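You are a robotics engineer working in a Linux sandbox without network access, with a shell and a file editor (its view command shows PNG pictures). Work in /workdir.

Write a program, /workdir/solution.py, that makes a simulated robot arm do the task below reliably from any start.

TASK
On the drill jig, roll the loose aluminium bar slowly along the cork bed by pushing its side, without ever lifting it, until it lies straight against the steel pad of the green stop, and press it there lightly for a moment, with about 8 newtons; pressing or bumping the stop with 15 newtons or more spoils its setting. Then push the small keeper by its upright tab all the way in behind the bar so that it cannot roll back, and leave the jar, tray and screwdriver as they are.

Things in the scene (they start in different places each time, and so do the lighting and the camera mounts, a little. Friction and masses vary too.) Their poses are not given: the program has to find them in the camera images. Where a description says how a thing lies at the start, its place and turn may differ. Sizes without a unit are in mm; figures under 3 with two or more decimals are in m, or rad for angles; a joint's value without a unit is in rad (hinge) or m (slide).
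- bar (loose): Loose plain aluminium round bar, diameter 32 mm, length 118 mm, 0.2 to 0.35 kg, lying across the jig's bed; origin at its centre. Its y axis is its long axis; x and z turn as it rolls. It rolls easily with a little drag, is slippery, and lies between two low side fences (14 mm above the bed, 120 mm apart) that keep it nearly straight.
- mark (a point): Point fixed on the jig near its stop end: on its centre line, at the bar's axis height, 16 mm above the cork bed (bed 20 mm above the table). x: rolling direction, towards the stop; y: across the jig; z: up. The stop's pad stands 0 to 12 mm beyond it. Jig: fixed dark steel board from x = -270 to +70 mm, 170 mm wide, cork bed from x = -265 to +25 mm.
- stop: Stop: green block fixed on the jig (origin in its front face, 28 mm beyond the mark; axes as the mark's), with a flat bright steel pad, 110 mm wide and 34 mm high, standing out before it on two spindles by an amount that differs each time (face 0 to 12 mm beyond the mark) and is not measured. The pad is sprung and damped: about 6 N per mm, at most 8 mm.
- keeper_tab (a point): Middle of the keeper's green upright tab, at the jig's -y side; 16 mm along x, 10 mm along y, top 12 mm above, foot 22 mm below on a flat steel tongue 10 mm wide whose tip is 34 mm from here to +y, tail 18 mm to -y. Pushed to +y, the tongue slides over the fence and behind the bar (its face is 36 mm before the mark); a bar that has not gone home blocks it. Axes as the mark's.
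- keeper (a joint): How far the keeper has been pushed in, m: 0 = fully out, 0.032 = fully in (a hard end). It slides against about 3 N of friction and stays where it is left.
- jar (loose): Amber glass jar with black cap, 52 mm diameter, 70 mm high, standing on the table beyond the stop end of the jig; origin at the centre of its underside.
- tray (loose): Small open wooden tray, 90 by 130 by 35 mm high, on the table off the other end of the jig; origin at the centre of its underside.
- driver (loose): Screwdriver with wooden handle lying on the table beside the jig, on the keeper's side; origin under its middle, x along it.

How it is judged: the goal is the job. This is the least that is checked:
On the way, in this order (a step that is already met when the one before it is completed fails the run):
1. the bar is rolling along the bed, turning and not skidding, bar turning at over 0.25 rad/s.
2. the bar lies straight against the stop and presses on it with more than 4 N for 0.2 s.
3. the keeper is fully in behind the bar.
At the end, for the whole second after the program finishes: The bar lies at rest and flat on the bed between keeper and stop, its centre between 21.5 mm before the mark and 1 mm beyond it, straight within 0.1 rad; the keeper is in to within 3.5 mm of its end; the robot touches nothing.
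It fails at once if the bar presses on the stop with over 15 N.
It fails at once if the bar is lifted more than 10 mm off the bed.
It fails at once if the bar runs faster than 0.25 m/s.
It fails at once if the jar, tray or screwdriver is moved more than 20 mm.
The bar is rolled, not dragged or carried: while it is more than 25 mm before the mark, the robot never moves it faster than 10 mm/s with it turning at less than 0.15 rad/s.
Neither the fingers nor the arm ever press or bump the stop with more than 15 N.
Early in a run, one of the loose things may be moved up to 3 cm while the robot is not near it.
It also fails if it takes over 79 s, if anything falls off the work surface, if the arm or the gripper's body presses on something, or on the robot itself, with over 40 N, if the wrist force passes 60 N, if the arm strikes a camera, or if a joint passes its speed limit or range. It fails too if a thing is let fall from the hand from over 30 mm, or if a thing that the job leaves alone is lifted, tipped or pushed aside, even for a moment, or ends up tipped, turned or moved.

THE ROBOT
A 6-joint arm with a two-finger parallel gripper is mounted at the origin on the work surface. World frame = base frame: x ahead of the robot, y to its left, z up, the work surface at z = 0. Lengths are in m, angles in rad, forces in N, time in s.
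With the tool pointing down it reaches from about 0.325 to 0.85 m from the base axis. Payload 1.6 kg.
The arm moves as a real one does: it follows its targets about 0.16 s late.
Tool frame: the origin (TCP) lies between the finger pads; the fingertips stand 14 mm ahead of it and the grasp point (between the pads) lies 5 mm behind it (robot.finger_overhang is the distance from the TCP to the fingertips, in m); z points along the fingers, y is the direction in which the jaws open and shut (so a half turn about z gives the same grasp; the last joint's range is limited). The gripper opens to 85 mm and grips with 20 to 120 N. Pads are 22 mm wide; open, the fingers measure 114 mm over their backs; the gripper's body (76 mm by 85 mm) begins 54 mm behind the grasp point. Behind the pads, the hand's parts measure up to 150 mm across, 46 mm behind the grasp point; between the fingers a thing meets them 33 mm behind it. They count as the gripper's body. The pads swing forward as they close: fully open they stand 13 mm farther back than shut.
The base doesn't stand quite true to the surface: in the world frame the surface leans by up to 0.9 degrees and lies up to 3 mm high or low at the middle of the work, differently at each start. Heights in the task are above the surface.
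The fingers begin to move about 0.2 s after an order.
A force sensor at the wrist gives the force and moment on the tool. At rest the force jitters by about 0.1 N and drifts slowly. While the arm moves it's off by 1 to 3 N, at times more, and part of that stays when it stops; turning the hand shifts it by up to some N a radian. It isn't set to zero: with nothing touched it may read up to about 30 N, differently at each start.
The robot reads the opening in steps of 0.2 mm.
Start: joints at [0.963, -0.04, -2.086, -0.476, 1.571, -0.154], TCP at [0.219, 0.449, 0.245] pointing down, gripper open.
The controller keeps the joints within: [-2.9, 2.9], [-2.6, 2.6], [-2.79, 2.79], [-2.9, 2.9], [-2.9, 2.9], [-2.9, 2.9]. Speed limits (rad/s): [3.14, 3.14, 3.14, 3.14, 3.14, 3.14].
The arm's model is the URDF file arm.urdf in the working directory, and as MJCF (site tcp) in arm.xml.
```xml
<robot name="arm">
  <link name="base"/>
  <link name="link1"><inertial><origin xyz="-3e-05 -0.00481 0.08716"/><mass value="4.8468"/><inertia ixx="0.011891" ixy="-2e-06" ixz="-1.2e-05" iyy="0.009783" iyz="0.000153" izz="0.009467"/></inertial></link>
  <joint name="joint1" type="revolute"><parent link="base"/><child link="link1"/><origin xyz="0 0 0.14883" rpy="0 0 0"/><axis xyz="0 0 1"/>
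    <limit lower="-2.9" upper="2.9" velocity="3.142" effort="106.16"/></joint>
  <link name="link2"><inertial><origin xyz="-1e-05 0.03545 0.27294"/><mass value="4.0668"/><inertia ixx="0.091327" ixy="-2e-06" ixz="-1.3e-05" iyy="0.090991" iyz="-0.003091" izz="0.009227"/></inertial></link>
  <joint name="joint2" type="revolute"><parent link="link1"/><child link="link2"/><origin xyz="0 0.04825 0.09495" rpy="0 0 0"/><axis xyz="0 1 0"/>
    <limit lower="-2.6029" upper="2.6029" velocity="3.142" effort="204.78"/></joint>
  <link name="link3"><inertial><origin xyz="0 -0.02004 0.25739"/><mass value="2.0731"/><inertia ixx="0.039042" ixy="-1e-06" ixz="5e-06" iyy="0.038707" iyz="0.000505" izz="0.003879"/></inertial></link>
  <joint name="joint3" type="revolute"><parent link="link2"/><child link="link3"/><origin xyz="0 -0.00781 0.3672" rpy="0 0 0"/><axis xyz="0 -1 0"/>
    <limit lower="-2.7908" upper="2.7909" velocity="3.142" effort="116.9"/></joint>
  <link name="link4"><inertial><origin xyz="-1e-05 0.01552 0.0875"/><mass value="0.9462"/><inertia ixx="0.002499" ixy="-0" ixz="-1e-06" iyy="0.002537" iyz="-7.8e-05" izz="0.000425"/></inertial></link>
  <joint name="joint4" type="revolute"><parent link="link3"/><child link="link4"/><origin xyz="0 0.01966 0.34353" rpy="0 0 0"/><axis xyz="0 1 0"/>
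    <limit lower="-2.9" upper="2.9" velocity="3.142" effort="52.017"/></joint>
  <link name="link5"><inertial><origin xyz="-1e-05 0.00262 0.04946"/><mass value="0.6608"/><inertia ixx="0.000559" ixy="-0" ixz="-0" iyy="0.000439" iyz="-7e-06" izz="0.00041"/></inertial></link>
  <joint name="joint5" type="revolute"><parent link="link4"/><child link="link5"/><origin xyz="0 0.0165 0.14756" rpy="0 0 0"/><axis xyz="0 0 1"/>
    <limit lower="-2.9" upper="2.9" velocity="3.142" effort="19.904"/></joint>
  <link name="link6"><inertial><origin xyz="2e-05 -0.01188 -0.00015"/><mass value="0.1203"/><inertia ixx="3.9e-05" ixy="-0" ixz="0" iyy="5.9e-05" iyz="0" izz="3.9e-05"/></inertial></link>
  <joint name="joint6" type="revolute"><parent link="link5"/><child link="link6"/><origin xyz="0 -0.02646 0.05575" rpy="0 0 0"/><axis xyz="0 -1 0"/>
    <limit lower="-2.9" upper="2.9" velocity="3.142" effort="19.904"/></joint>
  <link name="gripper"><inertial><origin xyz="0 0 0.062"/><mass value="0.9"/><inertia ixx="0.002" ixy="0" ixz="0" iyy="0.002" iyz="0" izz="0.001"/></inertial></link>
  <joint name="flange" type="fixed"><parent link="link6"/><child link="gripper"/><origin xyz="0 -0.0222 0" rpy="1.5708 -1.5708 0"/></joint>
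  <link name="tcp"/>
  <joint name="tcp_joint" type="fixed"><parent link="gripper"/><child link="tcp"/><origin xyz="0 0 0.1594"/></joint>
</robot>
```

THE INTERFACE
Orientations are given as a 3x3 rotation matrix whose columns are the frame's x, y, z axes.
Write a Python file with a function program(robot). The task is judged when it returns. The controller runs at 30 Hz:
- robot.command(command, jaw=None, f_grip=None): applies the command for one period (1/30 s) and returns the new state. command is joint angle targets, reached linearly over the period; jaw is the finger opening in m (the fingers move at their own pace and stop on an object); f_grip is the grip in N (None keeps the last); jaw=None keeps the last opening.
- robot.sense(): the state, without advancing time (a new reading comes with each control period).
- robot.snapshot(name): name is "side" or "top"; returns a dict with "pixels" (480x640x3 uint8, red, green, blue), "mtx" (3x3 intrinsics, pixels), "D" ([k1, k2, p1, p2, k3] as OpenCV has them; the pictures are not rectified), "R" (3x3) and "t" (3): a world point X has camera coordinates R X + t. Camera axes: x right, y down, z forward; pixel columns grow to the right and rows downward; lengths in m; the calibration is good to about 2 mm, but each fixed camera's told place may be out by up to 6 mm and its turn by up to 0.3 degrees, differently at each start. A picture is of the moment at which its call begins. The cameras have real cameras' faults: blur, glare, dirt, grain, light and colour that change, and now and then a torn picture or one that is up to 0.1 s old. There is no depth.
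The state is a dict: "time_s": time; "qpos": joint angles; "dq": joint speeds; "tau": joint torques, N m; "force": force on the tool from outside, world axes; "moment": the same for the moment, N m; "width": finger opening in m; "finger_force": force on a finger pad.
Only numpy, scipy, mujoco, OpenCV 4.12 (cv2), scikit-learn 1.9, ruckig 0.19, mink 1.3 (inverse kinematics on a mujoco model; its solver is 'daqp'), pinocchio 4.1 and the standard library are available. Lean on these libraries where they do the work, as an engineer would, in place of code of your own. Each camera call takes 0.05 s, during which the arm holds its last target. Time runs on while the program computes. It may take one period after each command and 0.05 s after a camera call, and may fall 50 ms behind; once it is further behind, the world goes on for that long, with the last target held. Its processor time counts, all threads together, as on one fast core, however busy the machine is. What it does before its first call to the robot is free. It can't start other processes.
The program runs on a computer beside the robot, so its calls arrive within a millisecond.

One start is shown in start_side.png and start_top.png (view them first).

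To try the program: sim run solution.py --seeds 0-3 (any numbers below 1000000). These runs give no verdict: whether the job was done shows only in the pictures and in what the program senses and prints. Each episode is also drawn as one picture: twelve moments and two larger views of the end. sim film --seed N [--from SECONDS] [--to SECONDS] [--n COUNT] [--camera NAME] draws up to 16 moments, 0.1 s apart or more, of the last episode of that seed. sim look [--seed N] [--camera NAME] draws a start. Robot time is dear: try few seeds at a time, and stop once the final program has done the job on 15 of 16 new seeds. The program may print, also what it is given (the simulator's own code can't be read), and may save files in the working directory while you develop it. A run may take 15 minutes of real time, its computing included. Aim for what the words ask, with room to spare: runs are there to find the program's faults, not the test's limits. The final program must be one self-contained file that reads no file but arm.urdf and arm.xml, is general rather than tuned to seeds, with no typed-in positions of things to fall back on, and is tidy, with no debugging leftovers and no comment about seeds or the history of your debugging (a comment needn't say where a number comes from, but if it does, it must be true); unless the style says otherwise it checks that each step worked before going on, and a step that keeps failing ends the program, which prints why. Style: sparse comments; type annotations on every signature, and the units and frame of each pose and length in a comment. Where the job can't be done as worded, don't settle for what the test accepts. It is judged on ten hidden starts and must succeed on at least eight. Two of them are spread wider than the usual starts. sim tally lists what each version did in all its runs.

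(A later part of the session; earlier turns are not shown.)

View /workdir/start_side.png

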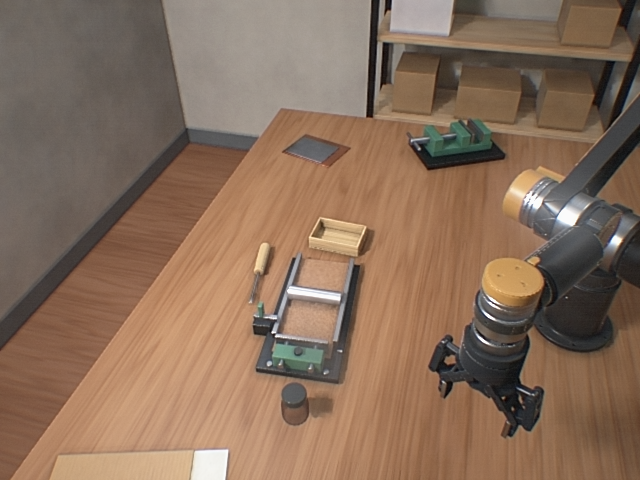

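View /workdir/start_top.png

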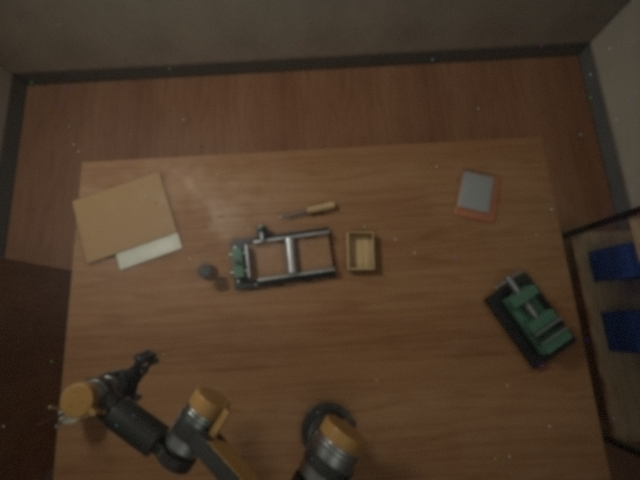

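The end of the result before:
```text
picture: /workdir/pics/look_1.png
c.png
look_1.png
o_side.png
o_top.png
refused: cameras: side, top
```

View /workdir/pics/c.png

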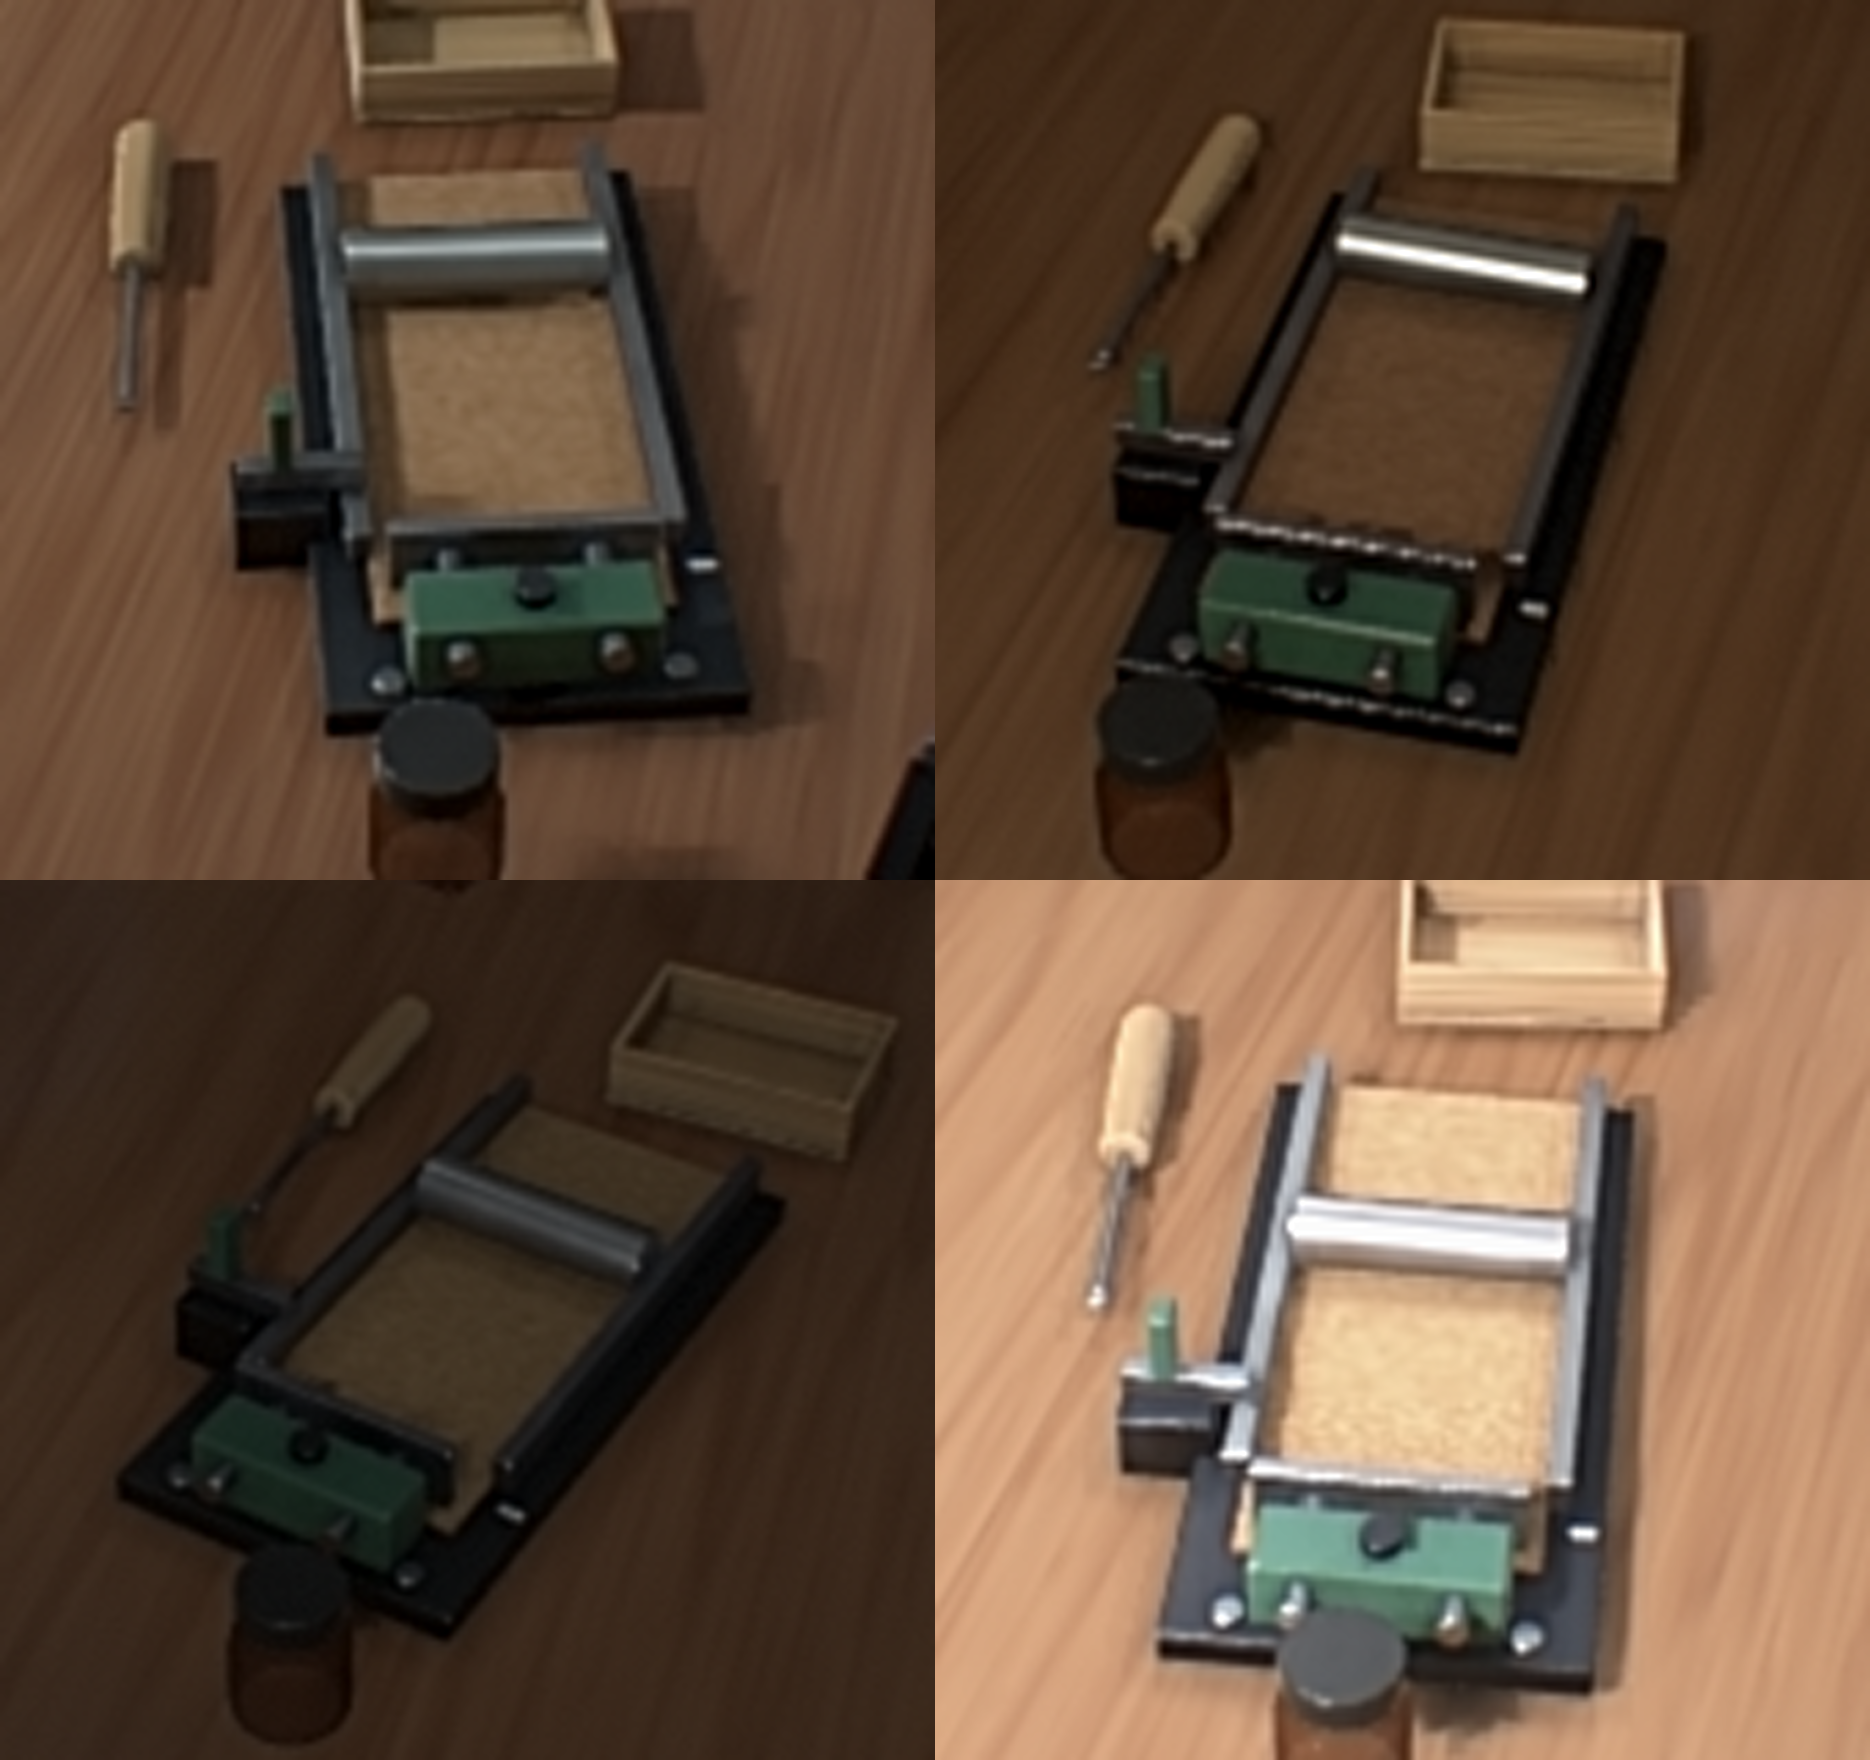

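```bash
cd /workdir; cat > dev/fitgeo.py <<'E'
import pickle,glob,cv2,numpy as np,time
from scipy.optimize import least_squares
cv2.setNumThreads(1)
G=dict(bz=12,cy=62,fx0=-265,fx1=-5,fy=68,sx=58,sy=52,sz=55,pt=6,gx0=-55,gx1=-27,gy0=-115,gy1=-72,gz=34,ty=-95,tz=38,tx=-41)
def boxes(g,pad):
    return [(-270,70,-85,85,0,g['bz']),(-265,25,-g['cy'],g['cy'],g['bz'],20),
     (g['gx0'],g['gx1'],g['gy0'],g['gy1'],0,g['gz']),
     (g['fx0'],g['fx1'],-g['fy'],-60,20,34),(g['fx0'],g['fx1'],60,g['fy'],g['bz'],34),
     (-46,-36,g['ty']-18,g['ty']+34,g['gz'],g['tz']),(pad,pad+g['pt'],-55,55,21,55),(28,g['sx'],-g['sy'],g['sy'],g['bz'],g['sz']),
     (g['tx']-8,g['tx']+8,g['ty']-5,g['ty']+5,g['tz'],g['tz']+34)]
def proj(s,P):
    q=(P@s['R'].T+s['t'])@s['mtx'].T; return q[...,:2]/q[...,2:]
def Rz(a): return np.array([[np.cos(a),-np.sin(a),0],[np.sin(a),np.cos(a),0],[0,0,1]])
def W(p,P): return np.asarray(P)/1000@Rz(p[2]).T+[p[0],p[1],0]
def polys(s,p,g):
    eye=Rz(p[2]).T@(-s['R'].T@s['t']-[p[0],p[1],0])*1000
    out=[]
    for k,b in enumerate(boxes(g,p[4]*1000)):
        b=np.array(b,float).reshape(3,2)
        if k==4:
            a=np.linspace(0,6.28,24); P=np.array([(p[3]*1000+16*np.cos(t),y,36+16*np.sin(t)) for t in a for y in(-59,59)])
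            out.append((1,cv2.convexHull(proj(s,W(p,P)).astype(np.float32))[:,0]))
        for ax in range(3):
            for sd in (0,1):
                if (eye[ax]-b[ax,sd])*(2*sd-1)>0:
                    P=np.zeros((4,3));P[:,ax]=b[ax,sd];P[:,(ax+1)%3]=b[(ax+1)%3,[0,1,1,0]];P[:,(ax+2)%3]=b[(ax+2)%3,[0,0,1,1]]
                    out.append((2+k*3+ax,proj(s,W(p,P))))
    return out
S=4
def labels(s,p,g,roi):
    L=np.zeros((roi[3]*S,roi[2]*S),np.uint8)
    for l,uv in polys(s,p,g): cv2.fillConvexPoly(L,np.round(((uv-roi[:2]+.5)*S-.5)*16).astype(np.int32),int(l),8,4)
    return L
def paint(L,col,sig):
    lut=np.zeros((1,256,3),np.uint8); lut[0,:len(col)]=np.clip(col,0,255)
    im=cv2.resize(cv2.LUT(cv2.merge([L]*3),lut),None,fx=1/S,fy=1/S,interpolation=cv2.INTER_AREA)
    return cv2.GaussianBlur(im.astype(np.float32),(0,0),sig)
def colours(L,im):
    l=L[S//2::S,S//2::S].ravel(); n=np.bincount(l,minlength=32)
    return np.stack([np.bincount(l,im[...,c].ravel(),32)/np.maximum(n,1) for c in range(3)],1)
def feat(o):
    o=np.log(o+8); r,g,b=o[...,0],o[...,1],o[...,2]
    f=np.dstack([r-g,0.25*r]).astype(np.float32)
    return f-cv2.GaussianBlur(f,(0,0),15)
def coarse(s,img):
    res=.005; xs=np.arange(0.1,1.0,res); ys=np.arange(-.55,.55,res)
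    X,Y=np.meshgrid(xs,ys); uv=proj(s,np.dstack([X,Y,X*0+.025])).astype(np.float32)
    F=feat(cv2.remap(img,uv,None,cv2.INTER_LINEAR,borderMode=cv2.BORDER_REPLICATE))
    best=(-1,)
    for a in np.radians(np.arange(0,360,4)):
        T=np.zeros((85,85,3),np.float32);T[:]=(150,105,75)
        for b,c in [((-270,70,-85,85),(50,50,50)),((-265,0,-68,68),(120,120,120)),((-265,0,-60,60),(160,120,80)),((28,58,-52,52),(55,100,75)),((-55,-27,-115,-68),(50,55,50))]:
            P=np.array([(b[0],b[2]),(b[1],b[2]),(b[1],b[3]),(b[0],b[3])])+[100,0]
            cv2.fillConvexPoly(T,np.round((P@Rz(a)[:2,:2].T/1000/res+42)*16).astype(np.int32),c,8,4)
        m=cv2.matchTemplate(F,feat(cv2.GaussianBlur(T,(0,0),1)),cv2.TM_CCOEFF_NORMED); _,v,_,l=cv2.minMaxLoc(m)
        if v>best[0]: best=(v,xs[l[0]+42]+.1*np.cos(a),ys[l[1]+42]+.1*np.sin(a),a)
    return best
def prof(s,img,p):
    xs=np.arange(-262,-20.);X,Y=np.meshgrid(xs,np.arange(-40,41,2.))
    o=np.median(cv2.remap(img,proj(s,W(p,np.dstack([X,Y,X*0+36]))).astype(np.float32),None,cv2.INTER_LINEAR),0)
    c=o[:,2]/o.sum(1); return xs[np.argmax(np.convolve(c-np.median(c),np.ones(31),'same'))]/1000
if __name__=='__main__':
  V=[]
  for f in sorted(glob.glob('data/s*.pkl')):
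    d=pickle.load(open(f,'rb'))
    for n in ('top','side'):
        s=d[n][0]; img=np.median([x['pixels'] for x in d[n]],0).astype(np.float32)
        t=time.time();c=coarse(s,img); print(f,n,np.round(c,3),time.time()-t)
        if n=='top': bar=prof(s,img,c[1:])
        p=np.array([*c[1:],bar,.006])
        uv=proj(s,W(p,[(x,y,z) for x in(-285,85) for y in(-130,100) for z in (0,40)]))
        roi=np.array(cv2.boundingRect(uv.astype(np.int32))); m=np.zeros((roi[3],roi[2]),np.uint8); cv2.fillConvexPoly(m,cv2.convexHull((uv-roi[:2]).astype(np.int32)),1)
        im=img[roi[1]:roi[1]+roi[3],roi[0]:roi[0]+roi[2]]; im=cv2.GaussianBlur(im*(100/im.mean()),(0,0),.7)
        V.append(dict(s=s,p=p,roi=roi,im=im,m=m>0,sig=1.5 if n=='top' else .9,n=n,f=f))
  keys=list(G)
  for it in range(36):
    H=np.eye(len(keys))*200;b=np.zeros(len(keys));geo=it>=14 and it<32
    for v in V:
        s,p,roi=v['s'],v['p'],v['roi'];L=labels(s,p,G,roi);col=colours(L,v['im'])
        R=lambda p,g:paint(labels(s,p,g,roi),col,v['sig'])[v['m']]
        r=v['im'][v['m']]-R(p,G); w=1/np.sqrt(1+(r**2).sum(1,keepdims=True)/900)
        st=np.array([.001,.001,.005,.001,.001])
        J=np.stack([((R(p+e,G)-R(p-e,G))*w).ravel()/2 for e in np.diag(st)],1)
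        dp=np.linalg.lstsq(J,(r*w).ravel(),rcond=None)[0]; v['p']=p+np.clip(dp,-3,3)*st; v['p'][4]=np.clip(v['p'][4],-.002,.014)
        v['r']=paint(L,col,v['sig'])
        if geo and v['n']=='side':
            K=np.stack([((R(p,{**G,k:G[k]+1})-R(p,{**G,k:G[k]-1}))*w).ravel()/2 for k in keys],1)
            H+=K.T@K;b+=K.T@((r*w).ravel()-J@dp)
    if geo:
        for k,x in zip(keys,np.linalg.solve(H,b)):G[k]+=x
  print({k:round(float(x),1) for k,x in G.items()})
  for a,b in zip(V[::2],V[1::2]): print(a['f'],np.round(a['p']*1000,1),np.round((b['p']-a['p'])*1000,1))
  T=[cv2.resize(np.hstack([v['im'],v['r']]),(640,320),interpolation=cv2.INTER_CUBIC) for v in V[1::2]+V[0:6:2]]
  cv2.imwrite('pics/fit.png',np.vstack([np.hstack(T[i:i+3]) for i in range(0,15,3)])[...,::-1]*1.3)
E
time python dev/fitgeo.py
```

View /workdir/pics/fit.png

```text
data/s00.pkl top [0.67  0.591 0.02  1.257] 0.25044703483581543
data/s00.pkl side [0.652 0.587 0.028 1.187] 0.25398921966552734
data/s01.pkl top [0.845 0.429 0.085 1.885] 0.25807976722717285
data/s01.pkl side [0.649 0.439 0.065 1.885] 0.2637641429901123
data/s02.pkl top [0.818 0.496 0.16  1.257] 0.25195765495300293
data/s02.pkl side [0.629 0.496 0.165 1.257] 0.2477865219116211
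data/s03.pkl top [0.847 0.577 0.07  1.606] 0.24576878547668457
data/s03.pkl side [0.594 0.577 0.065 1.606] 0.24970436096191406
data/s04.pkl top [0.844 0.581 0.09  1.257] 0.2476027011871338
data/s04.pkl side [0.646 0.581 0.09  1.257] 0.24923443794250488
data/s05.pkl top [0.767 0.602 0.228 1.396] 0.25086236000061035
data/s05.pkl side [0.356 0.607 0.228 1.396] 0.2468428611755371
data/s06.pkl top [0.841 0.595 0.074 1.466] 0.244553804397583
data/s06.pkl side [0.628 0.595 0.074 1.466] 0.2451801300048828
data/s07.pkl top [0.834 0.547 0.093 1.396] 0.2410268783569336
data/s07.pkl side [0.658 0.547 0.098 1.396] 0.24437189102172852
data/s08.pkl top [0.79  0.463 0.193 1.745] 0.2454371452331543
data/s08.pkl side [0.665 0.458 0.193 1.745] 0.2470090389251709
data/s90.pkl top [0.79  0.553 0.158 1.745] 0.24314427375793457
data/s90.pkl side [0.681 0.543 0.168 1.745] 0.24325895309448242
data/s91.pkl top [0.738 0.481 0.11  1.257] 0.24171090126037598
data/s91.pkl side [0.647 0.491 0.115 1.257] 0.2402198314666748
data/s92.pkl top [ 0.868  0.584 -0.003  1.326] 0.24091768264770508
data/s92.pkl side [0.661 0.579 0.007 1.326] 0.24782991409301758
{'bz': 16.9, 'cy': 58.6, 'fx0': -269.1, 'fx1': -8.6, 'fy': 69.6, 'sx': 59.4, 'sy': 50.3, 'sz': 48.1, 'pt': 9.5, 'gx0': -52.2, 'gx1': -24.4, 'gy0': -115.4, 'gy1': -63.0, 'gz': 44.9, 'ty': -97.0, 'tz': 48.5, 'tx': -42.9}
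data/s00.pkl [ 594.9   10.1 1223.2 -122.8   -2. ] [ -6.6  12.8   7.4 -12.6   3. ]
data/s01.pkl [ 432.1   83.6 1890.  -180.6    5.9] [ 1.5 -7.9 -0.7 -0.8 -4.9]
data/s02.pkl [ 491.8  153.9 1283.4 -145.9   -2. ] [ 1.9  8.4 -2.5 -9.   7.9]
data/s03.pkl [ 575.8   62.3 1632.2 -193.9   -2. ] [-0.8  4.7 -3.4 -4.5 15. ]
data/s04.pkl [ 579.5   80.8 1270.7 -143.5   -2. ] [  3.8   8.3  11.5 -12.9   3.1]
data/s05.pkl [ 599.1  227.7 1430.  -200.4   11.5] [  3.   -0.7 -17.6   4.4  -8.3]
data/s06.pkl [ 592.1   68.  1487.  -113.5    5.9] [  3.6   4.5  -4.9 -15.6  -5.3]
data/s07.pkl [ 547.    88.2 1378.  -175.6   13.7] [  3.9   2.6  -0.2  -6.8 -12.3]
data/s08.pkl [ 462.4  190.1 1773.2 -119.8   11.9] [ -4.7  -2.7  -0.5 -17.8   0.7]
data/s90.pkl [ 548.7  155.4 1773.  -137.9   -2. ] [-8.  16.7 -1.7 -8.4  9.3]
data/s91.pkl [ 474.3   91.8 1250.7 -174.    14. ] [ 17.9  16.   -6.2 -21.5  -9.9]
data/s92.pkl [ 584.6   -6.1 1320.2 -155.8   -2. ] [-1.4 13.2  3.2 -7.1 10.5]
[ WARN:0@37.775] global loadsave.cpp:1063 imwrite_ Unsupported depth image for selected encoder is fallbacked to CV_8U.

real	0m38.025s
user	1m42.099s
sys	0m0.276s
```

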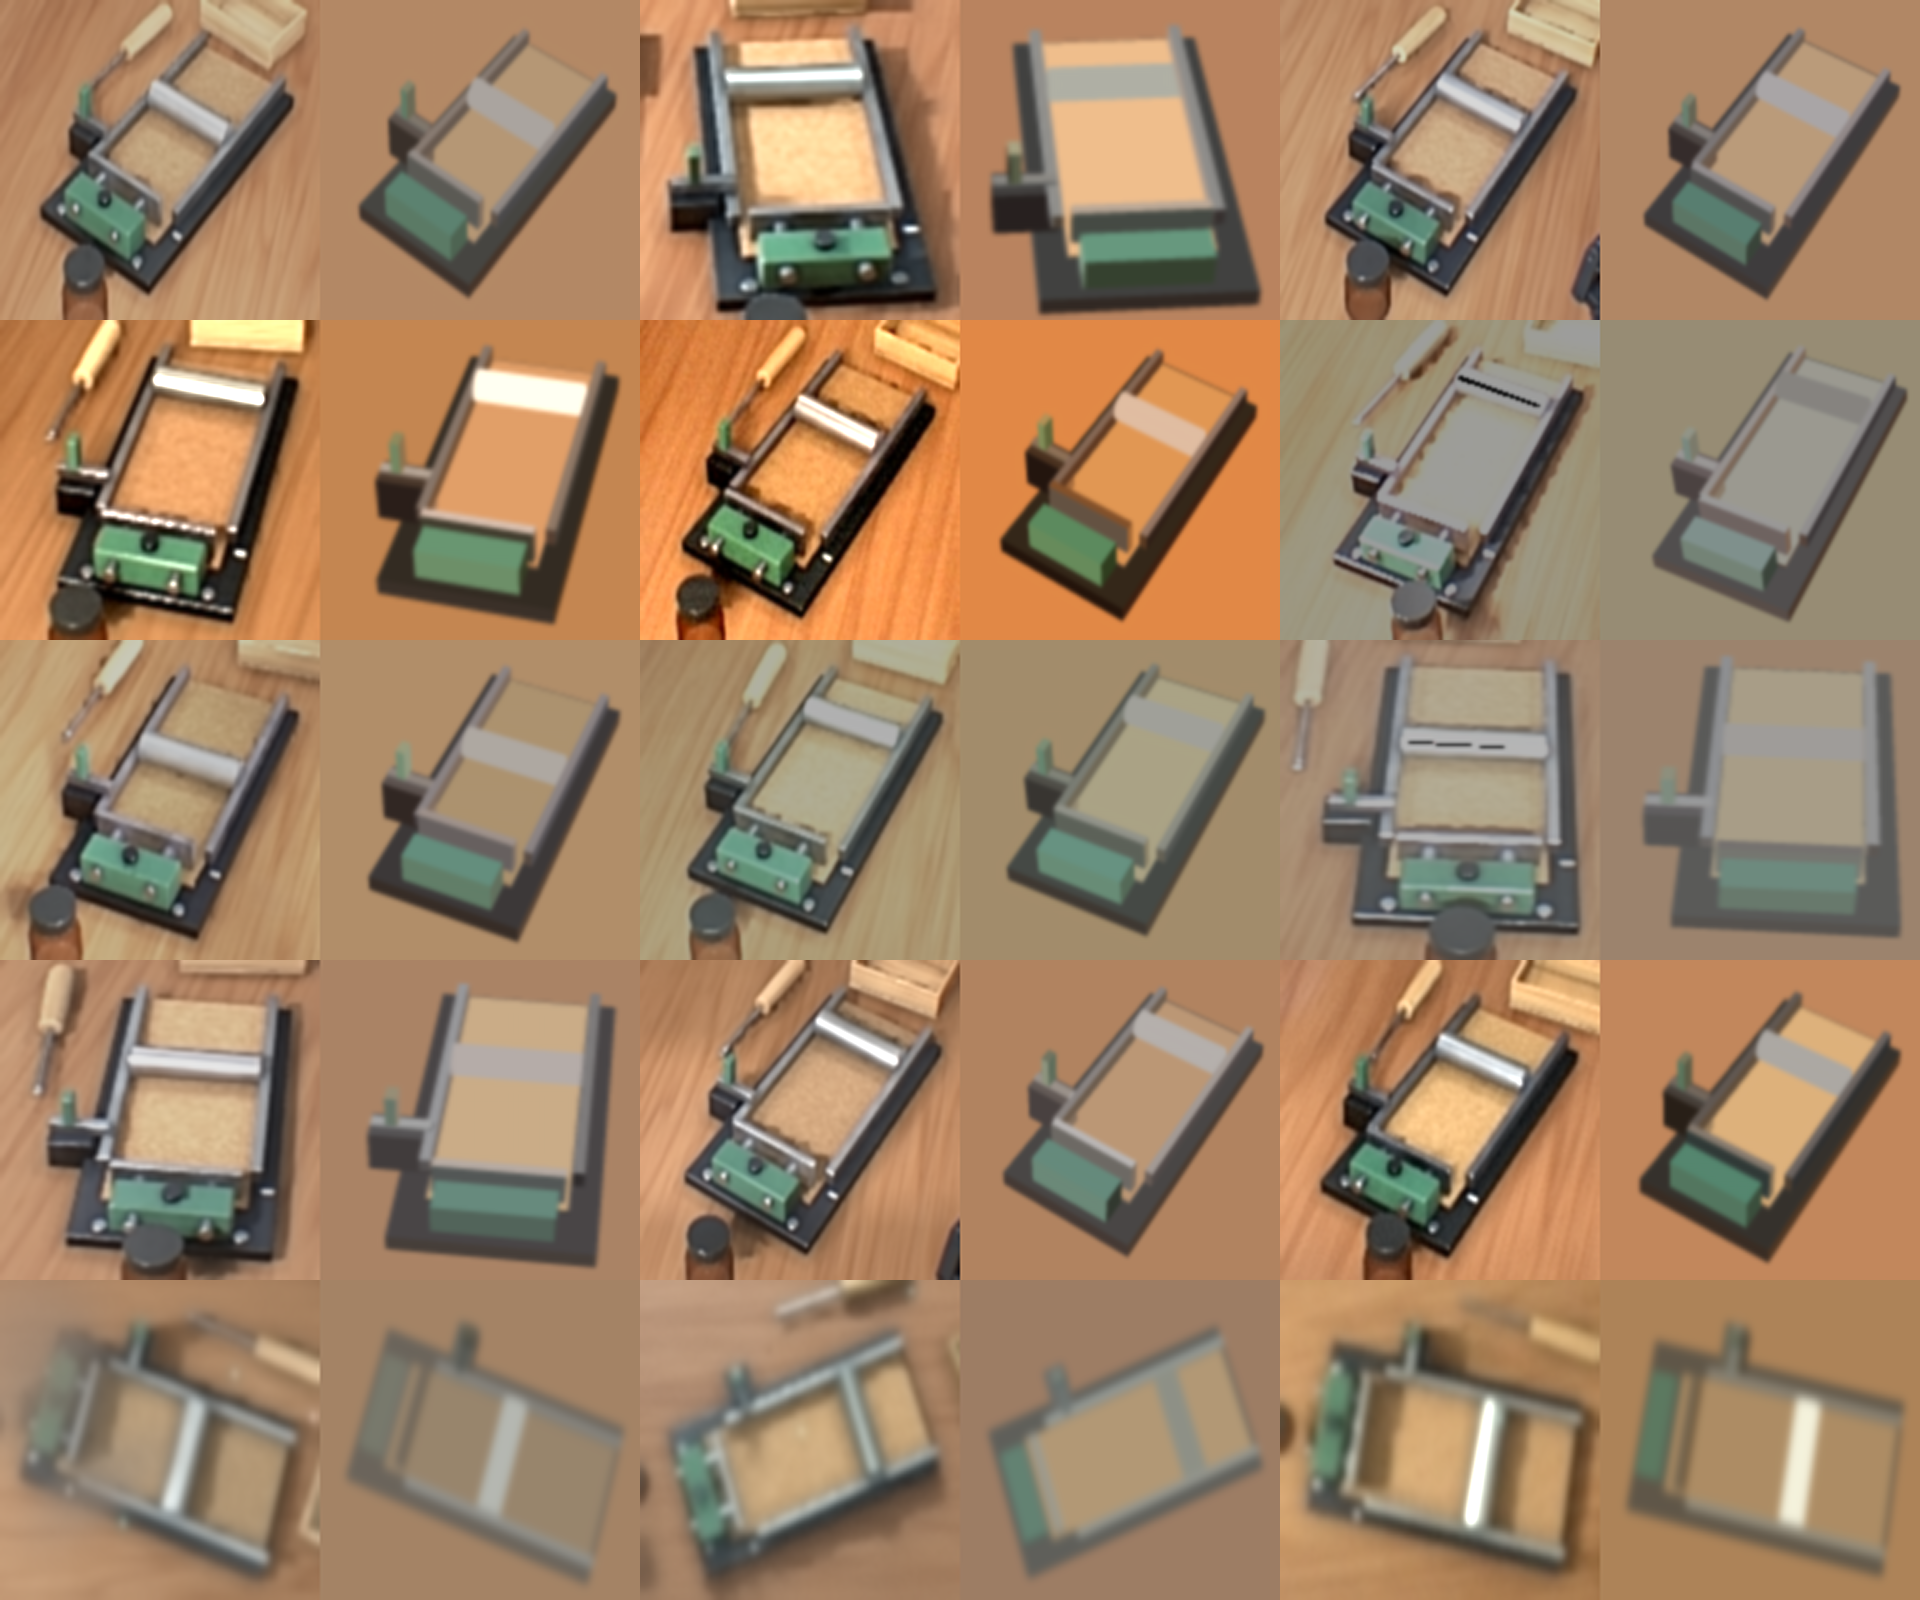

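```bash
cd /workdir; python - <<'E'
s=open('dev/fitgeo.py').read()
s=s.replace("def feat(o):","""def ch(o):
    o=np.log(o+15); return np.stack([o[...,0]-o[...,1],.7*(o[...,1]-o[...,2]),.10*o[...,1]],-1)*400
def feat(o):""")
s=s.replace("R=lambda p,g:paint(labels(s,p,g,roi),col,v['sig'])[v['m']]","R=lambda p,g:ch(paint(labels(s,p,g,roi),col,v['sig'])[v['m']])")
s=s.replace("r=v['im'][v['m']]-R(p,G);","r=ch(v['im'][v['m']])-R(p,G);")
s=s.replace("col=colours(L,v['im'])","col=colours2(L,v)")
s=s.replace("def coarse","""def colours2(L,v):
    c0=colours(L,v['im']); ls=np.unique(L)
    A=np.stack([cv2.GaussianBlur(cv2.resize((L==l).astype(np.float32),None,fx=1/S,fy=1/S,interpolation=cv2.INTER_AREA),(0,0),v['sig'])[v['m']] for l in ls],1)
    c0[ls]+=np.linalg.solve(A.T@A+3*np.eye(len(ls)),A.T@(v['im'][v['m']]-A@c0[ls])); return c0
def coarse""").replace("1.5 if n=='top' else .9","1.5 if n=='top' else 1.0")
open('dev/fitgeo.py','w').write(s)
E
time OMP_NUM_THREADS=1 python dev/fitgeo.py | tail -13
```

View /workdir/pics/fit.png

```text
{'bz': 14.4, 'cy': 62.4, 'fx0': -264.7, 'fx1': -10.3, 'fy': 68.6, 'sx': 61.2, 'sy': 49.3, 'sz': 49.4, 'pt': 9.3, 'gx0': -63.8, 'gx1': -25.5, 'gy0': -114.6, 'gy1': -80.6, 'gz': 31.3, 'ty': -96.7, 'tz': 47.7, 'tx': -42.0}
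data/s00.pkl [ 598.3   21.5 1228.3 -138.4    2.9] [-8.4  2.5  0.1 -0.  -3.3]
data/s01.pkl [ 432.5   84.7 1885.3 -181.8    6.9] [ 2.5 -9.  -1.2 -4.3 -5.3]
data/s02.pkl [ 493.5  158.5 1283.4 -157.     7.8] [ 1.9  5.1 -3.9 -0.2 -4.4]
data/s03.pkl [ 576.9   64.9 1627.2 -201.6   10.9] [ 1.4  1.   4.7 -1.8  3.1]
data/s04.pkl [ 581.2   86.3 1272.6 -155.1    9.5] [ 3.2  3.6  8.5 -7.3  1.6]
data/s05.pkl [ 602.3  227.6 1413.2 -206.5    3.9] [ 0.5 -0.1 -2.3 -0.5 -2.3]
data/s06.pkl [ 593.5   72.4 1487.4 -121.     4.9] [ 3.5  0.5 -8.  -4.7 -5.6]
data/s07.pkl [ 547.9   90.  1380.5 -183.3    6.1] [ 4.2  2.5 -5.7 -2.7 -6. ]
data/s08.pkl [ 462.9  192.2 1769.9 -129.9    5.9] [-5.1 -5.   2.3 -6.9 -6.6]
data/s90.pkl [ 550.9  159.3 1760.3 -145.     8.9] [-8.7 13.   8.7 -3.5 -1.6]
data/s91.pkl [ 482.5  107.5 1238.9 -198.1    3.4] [11.3  1.5  3.1 -1.5 -2.8]
data/s92.pkl [ 586.3   -3.  1320.6 -164.2   10.5] [ 0.  11.4  6.6 -3.9 -2.2]
[ WARN:0@49.561] global loadsave.cpp:1063 imwrite_ Unsupported depth image for selected encoder is fallbacked to CV_8U.

real	0m49.819s
user	0m49.402s
sys	0m0.244s
```

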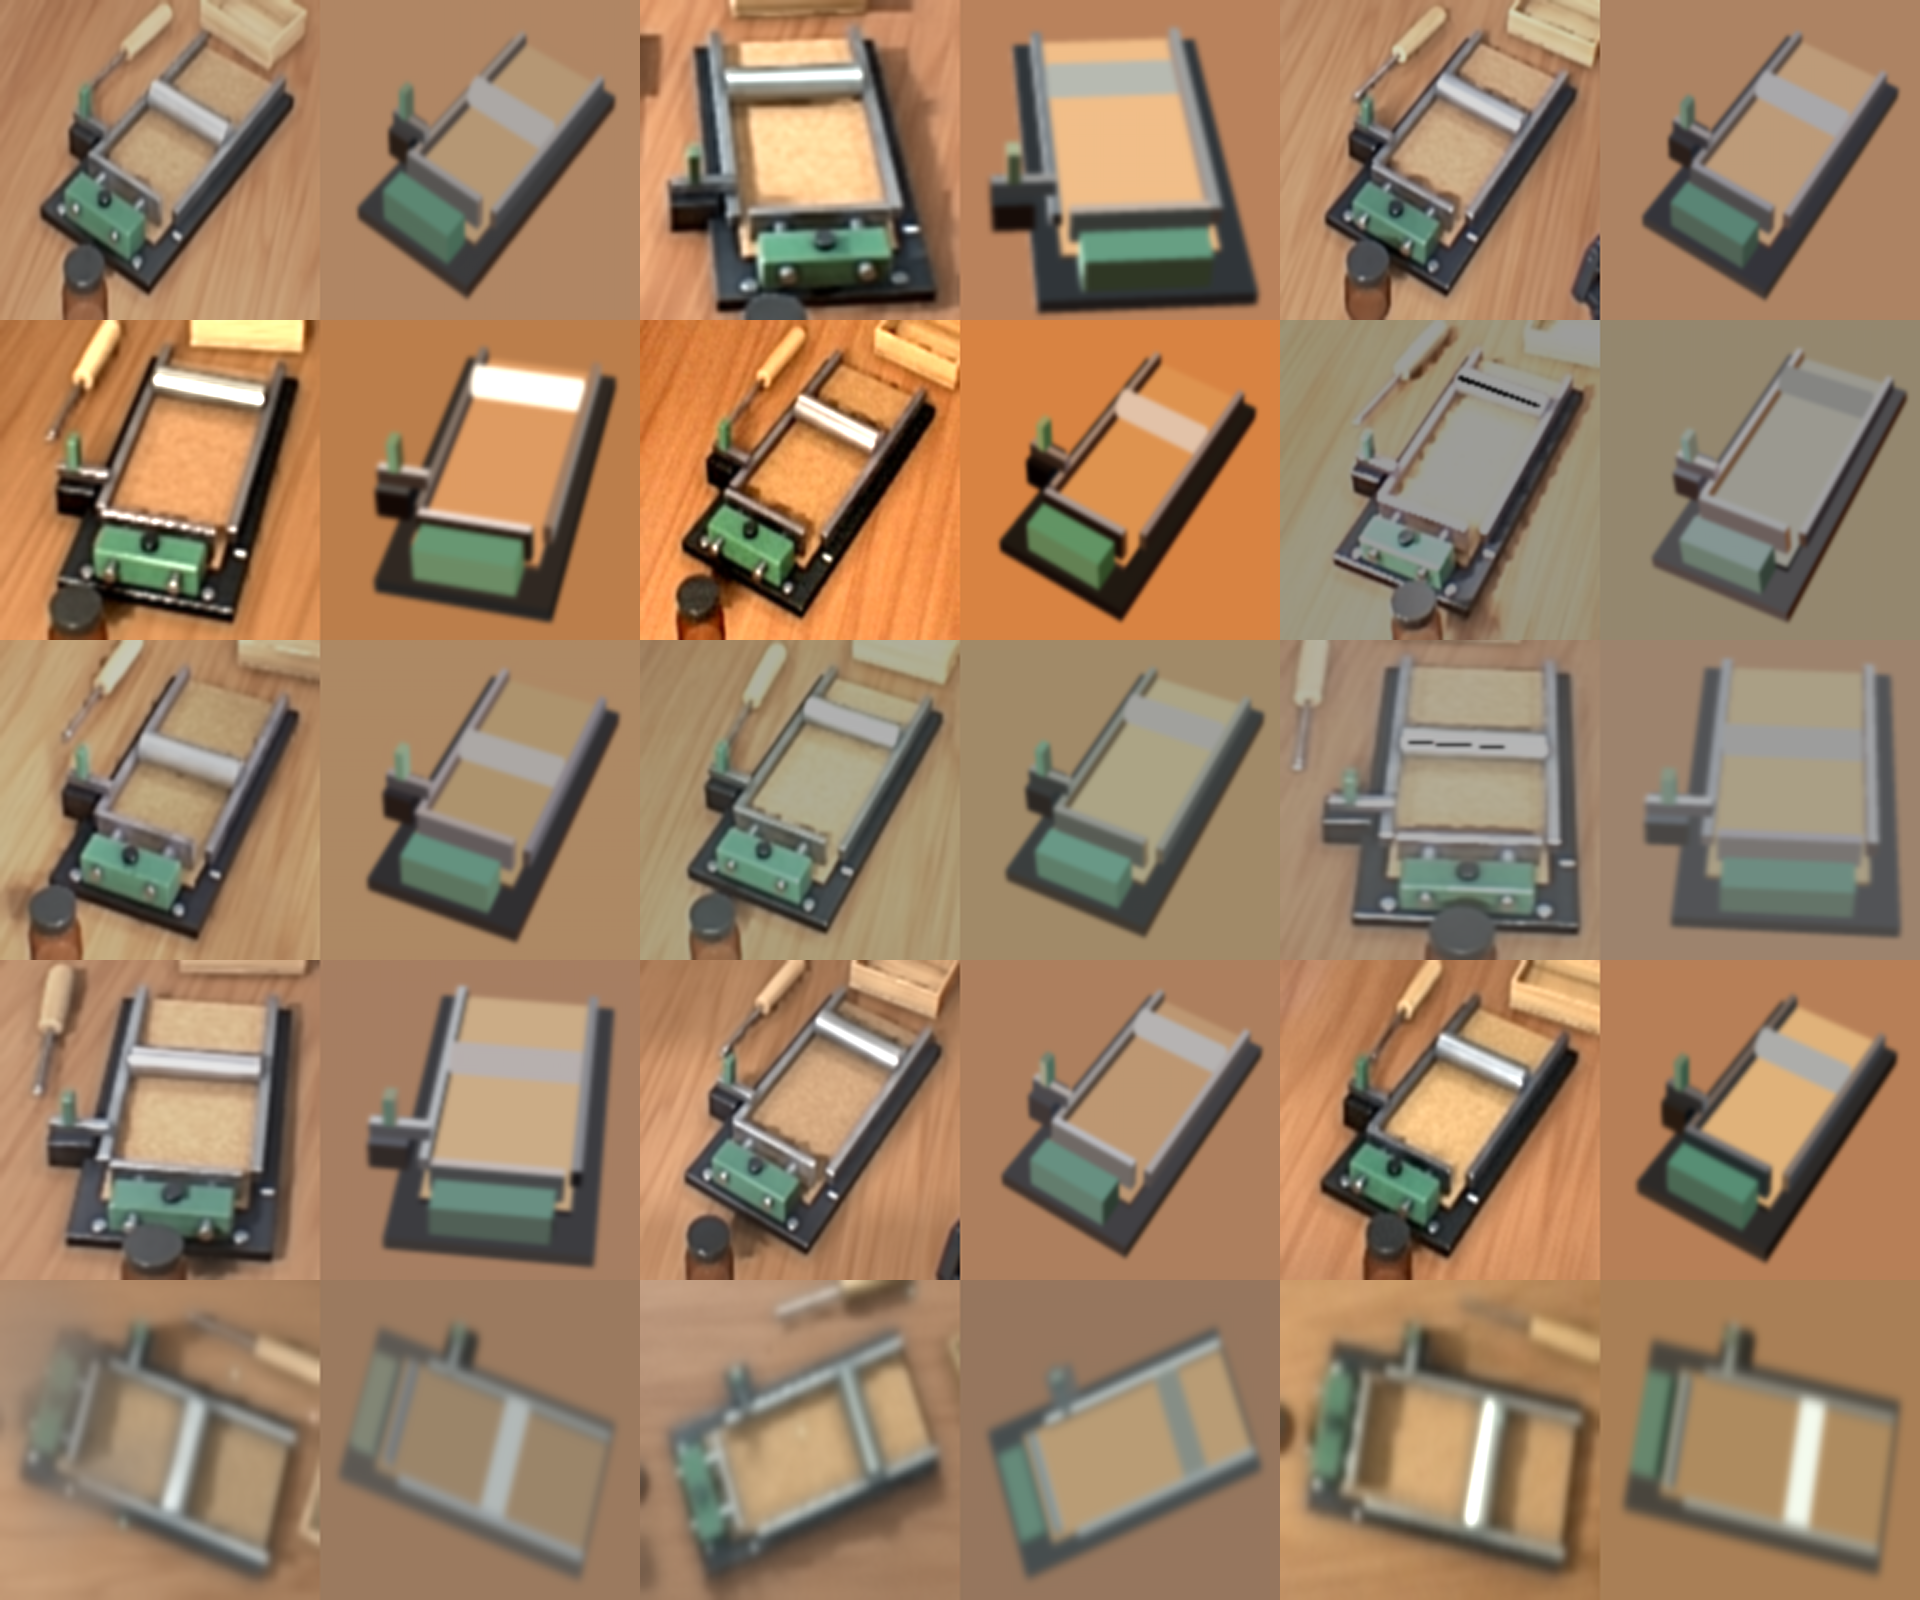

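```bash
cd /workdir; cat > dev/watch.py <<'E'
import pickle, numpy as np, cv2
def program(robot):
    out={'side':[], 'top':[], 't':[]}; q=robot.sense()['qpos']
    for i in range(24):
        out['t'].append(robot.sense()['time_s'])
        for n in ('side','top'): out[n].append(robot.snapshot(n))
        for _ in range(12 if i>2 else 0): robot.command(q)
    k=int(out['top'][0]['pixels'].sum()); print('KEY',k)
    pickle.dump(out, open(f'/workdir/data/g{k}.pkl','wb'))
E
cat > dev/ren.py <<'E'
import sys,re,os
pre=sys.argv[1]
for l in sys.stdin:
    m=re.match(r'seed (\d+)',l)
    if m: s=int(m[1])
    m=re.search(r'KEY (\d+)',l)
    if m: os.rename(f'data/g{m[1]}.pkl',f'data/{pre}{s:02d}.pkl')
    else: print(l,end='')
E
sim run dev/watch.py --seeds 20-27 | python dev/ren.py s | grep seed
python - <<'E'
import pickle,numpy as np,cv2
for k in range(20,28):
    d=pickle.load(open(f'/workdir/data/s{k}.pkl','rb'))
    I=[np.log(cv2.GaussianBlur(s['pixels'][170:470,150:440].astype(np.float32),(0,0),1.5)+10) for s in d['side']]
    I=[i-cv2.GaussianBlur(i,(0,0),12) for i in I]
    print(k,[int((abs(i-I[0]).max(2)>.15).sum()) for i in I])
print(np.round(d['t'],1))
E
```

```text
seed 20: ran (12.1 s)
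seed 21: ran (12.1 s)
seed 22: ran (12.1 s)
seed 23: ran (12.1 s)
seed 24: ran (12.1 s)
seed 25: ran (12.1 s)
seed 26: ran (12.1 s)
seed 27: ran (12.1 s)
seed 20 drawn, picture: /workdir/pics/film_20_20.png
seed 21 drawn, picture: /workdir/pics/film_20_21.png
seed 22 drawn, picture: /workdir/pics/film_20_22.png
seed 23 drawn, picture: /workdir/pics/film_20_23.png
seed 24 drawn, picture: /workdir/pics/film_20_24.png
seed 25 drawn, picture: /workdir/pics/film_20_25.png
seed 26 drawn, picture: /workdir/pics/film_20_26.png
seed 27 drawn, picture: /workdir/pics/film_20_27.png
20 [0, 0, 0, 0, 0, 0, 0, 0, 0, 0, 0, 0, 0, 0, 0, 0, 0, 0, 0, 0, 0, 0, 0, 0]
21 [0, 96, 70, 51, 114, 58, 85, 108, 65, 96, 64, 83, 149, 28, 121, 104, 57, 75, 104, 48, 54, 139, 85, 77]
22 [0, 0, 0, 0, 0, 0, 1, 0, 0, 1, 0, 0, 0, 0, 1, 0, 2, 2, 0, 0, 0, 0, 0, 0]
23 [0, 0, 0, 0, 0, 0, 0, 0, 0, 0, 0, 0, 0, 0, 0, 0, 0, 0, 0, 0, 0, 0, 0, 0]
24 [0, 0, 0, 0, 0, 0, 0, 0, 0, 0, 0, 0, 0, 0, 0, 0, 0, 0, 0, 0, 0, 0, 0, 0]
25 [0, 0, 0, 0, 0, 0, 0, 0, 0, 0, 0, 0, 0, 0, 0, 0, 0, 0, 0, 0, 0, 0, 0, 0]
26 [0, 0, 0, 0, 0, 0, 0, 0, 0, 0, 0, 0, 0, 0, 0, 0, 0, 0, 0, 0, 0, 0, 0, 0]
27 [0, 0, 0, 0, 0, 0, 0, 0, 0, 0, 0, 0, 0, 0, 0, 0, 0, 0, 0, 0, 0, 0, 0, 0]
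[ 0.   0.1  0.2  0.3  0.8  1.3  1.8  2.3  2.8  3.3  3.8  4.3  4.8  5.3
  5.8  6.3  6.8  7.3  7.8  8.3  8.8  9.3  9.8 10.3]
```

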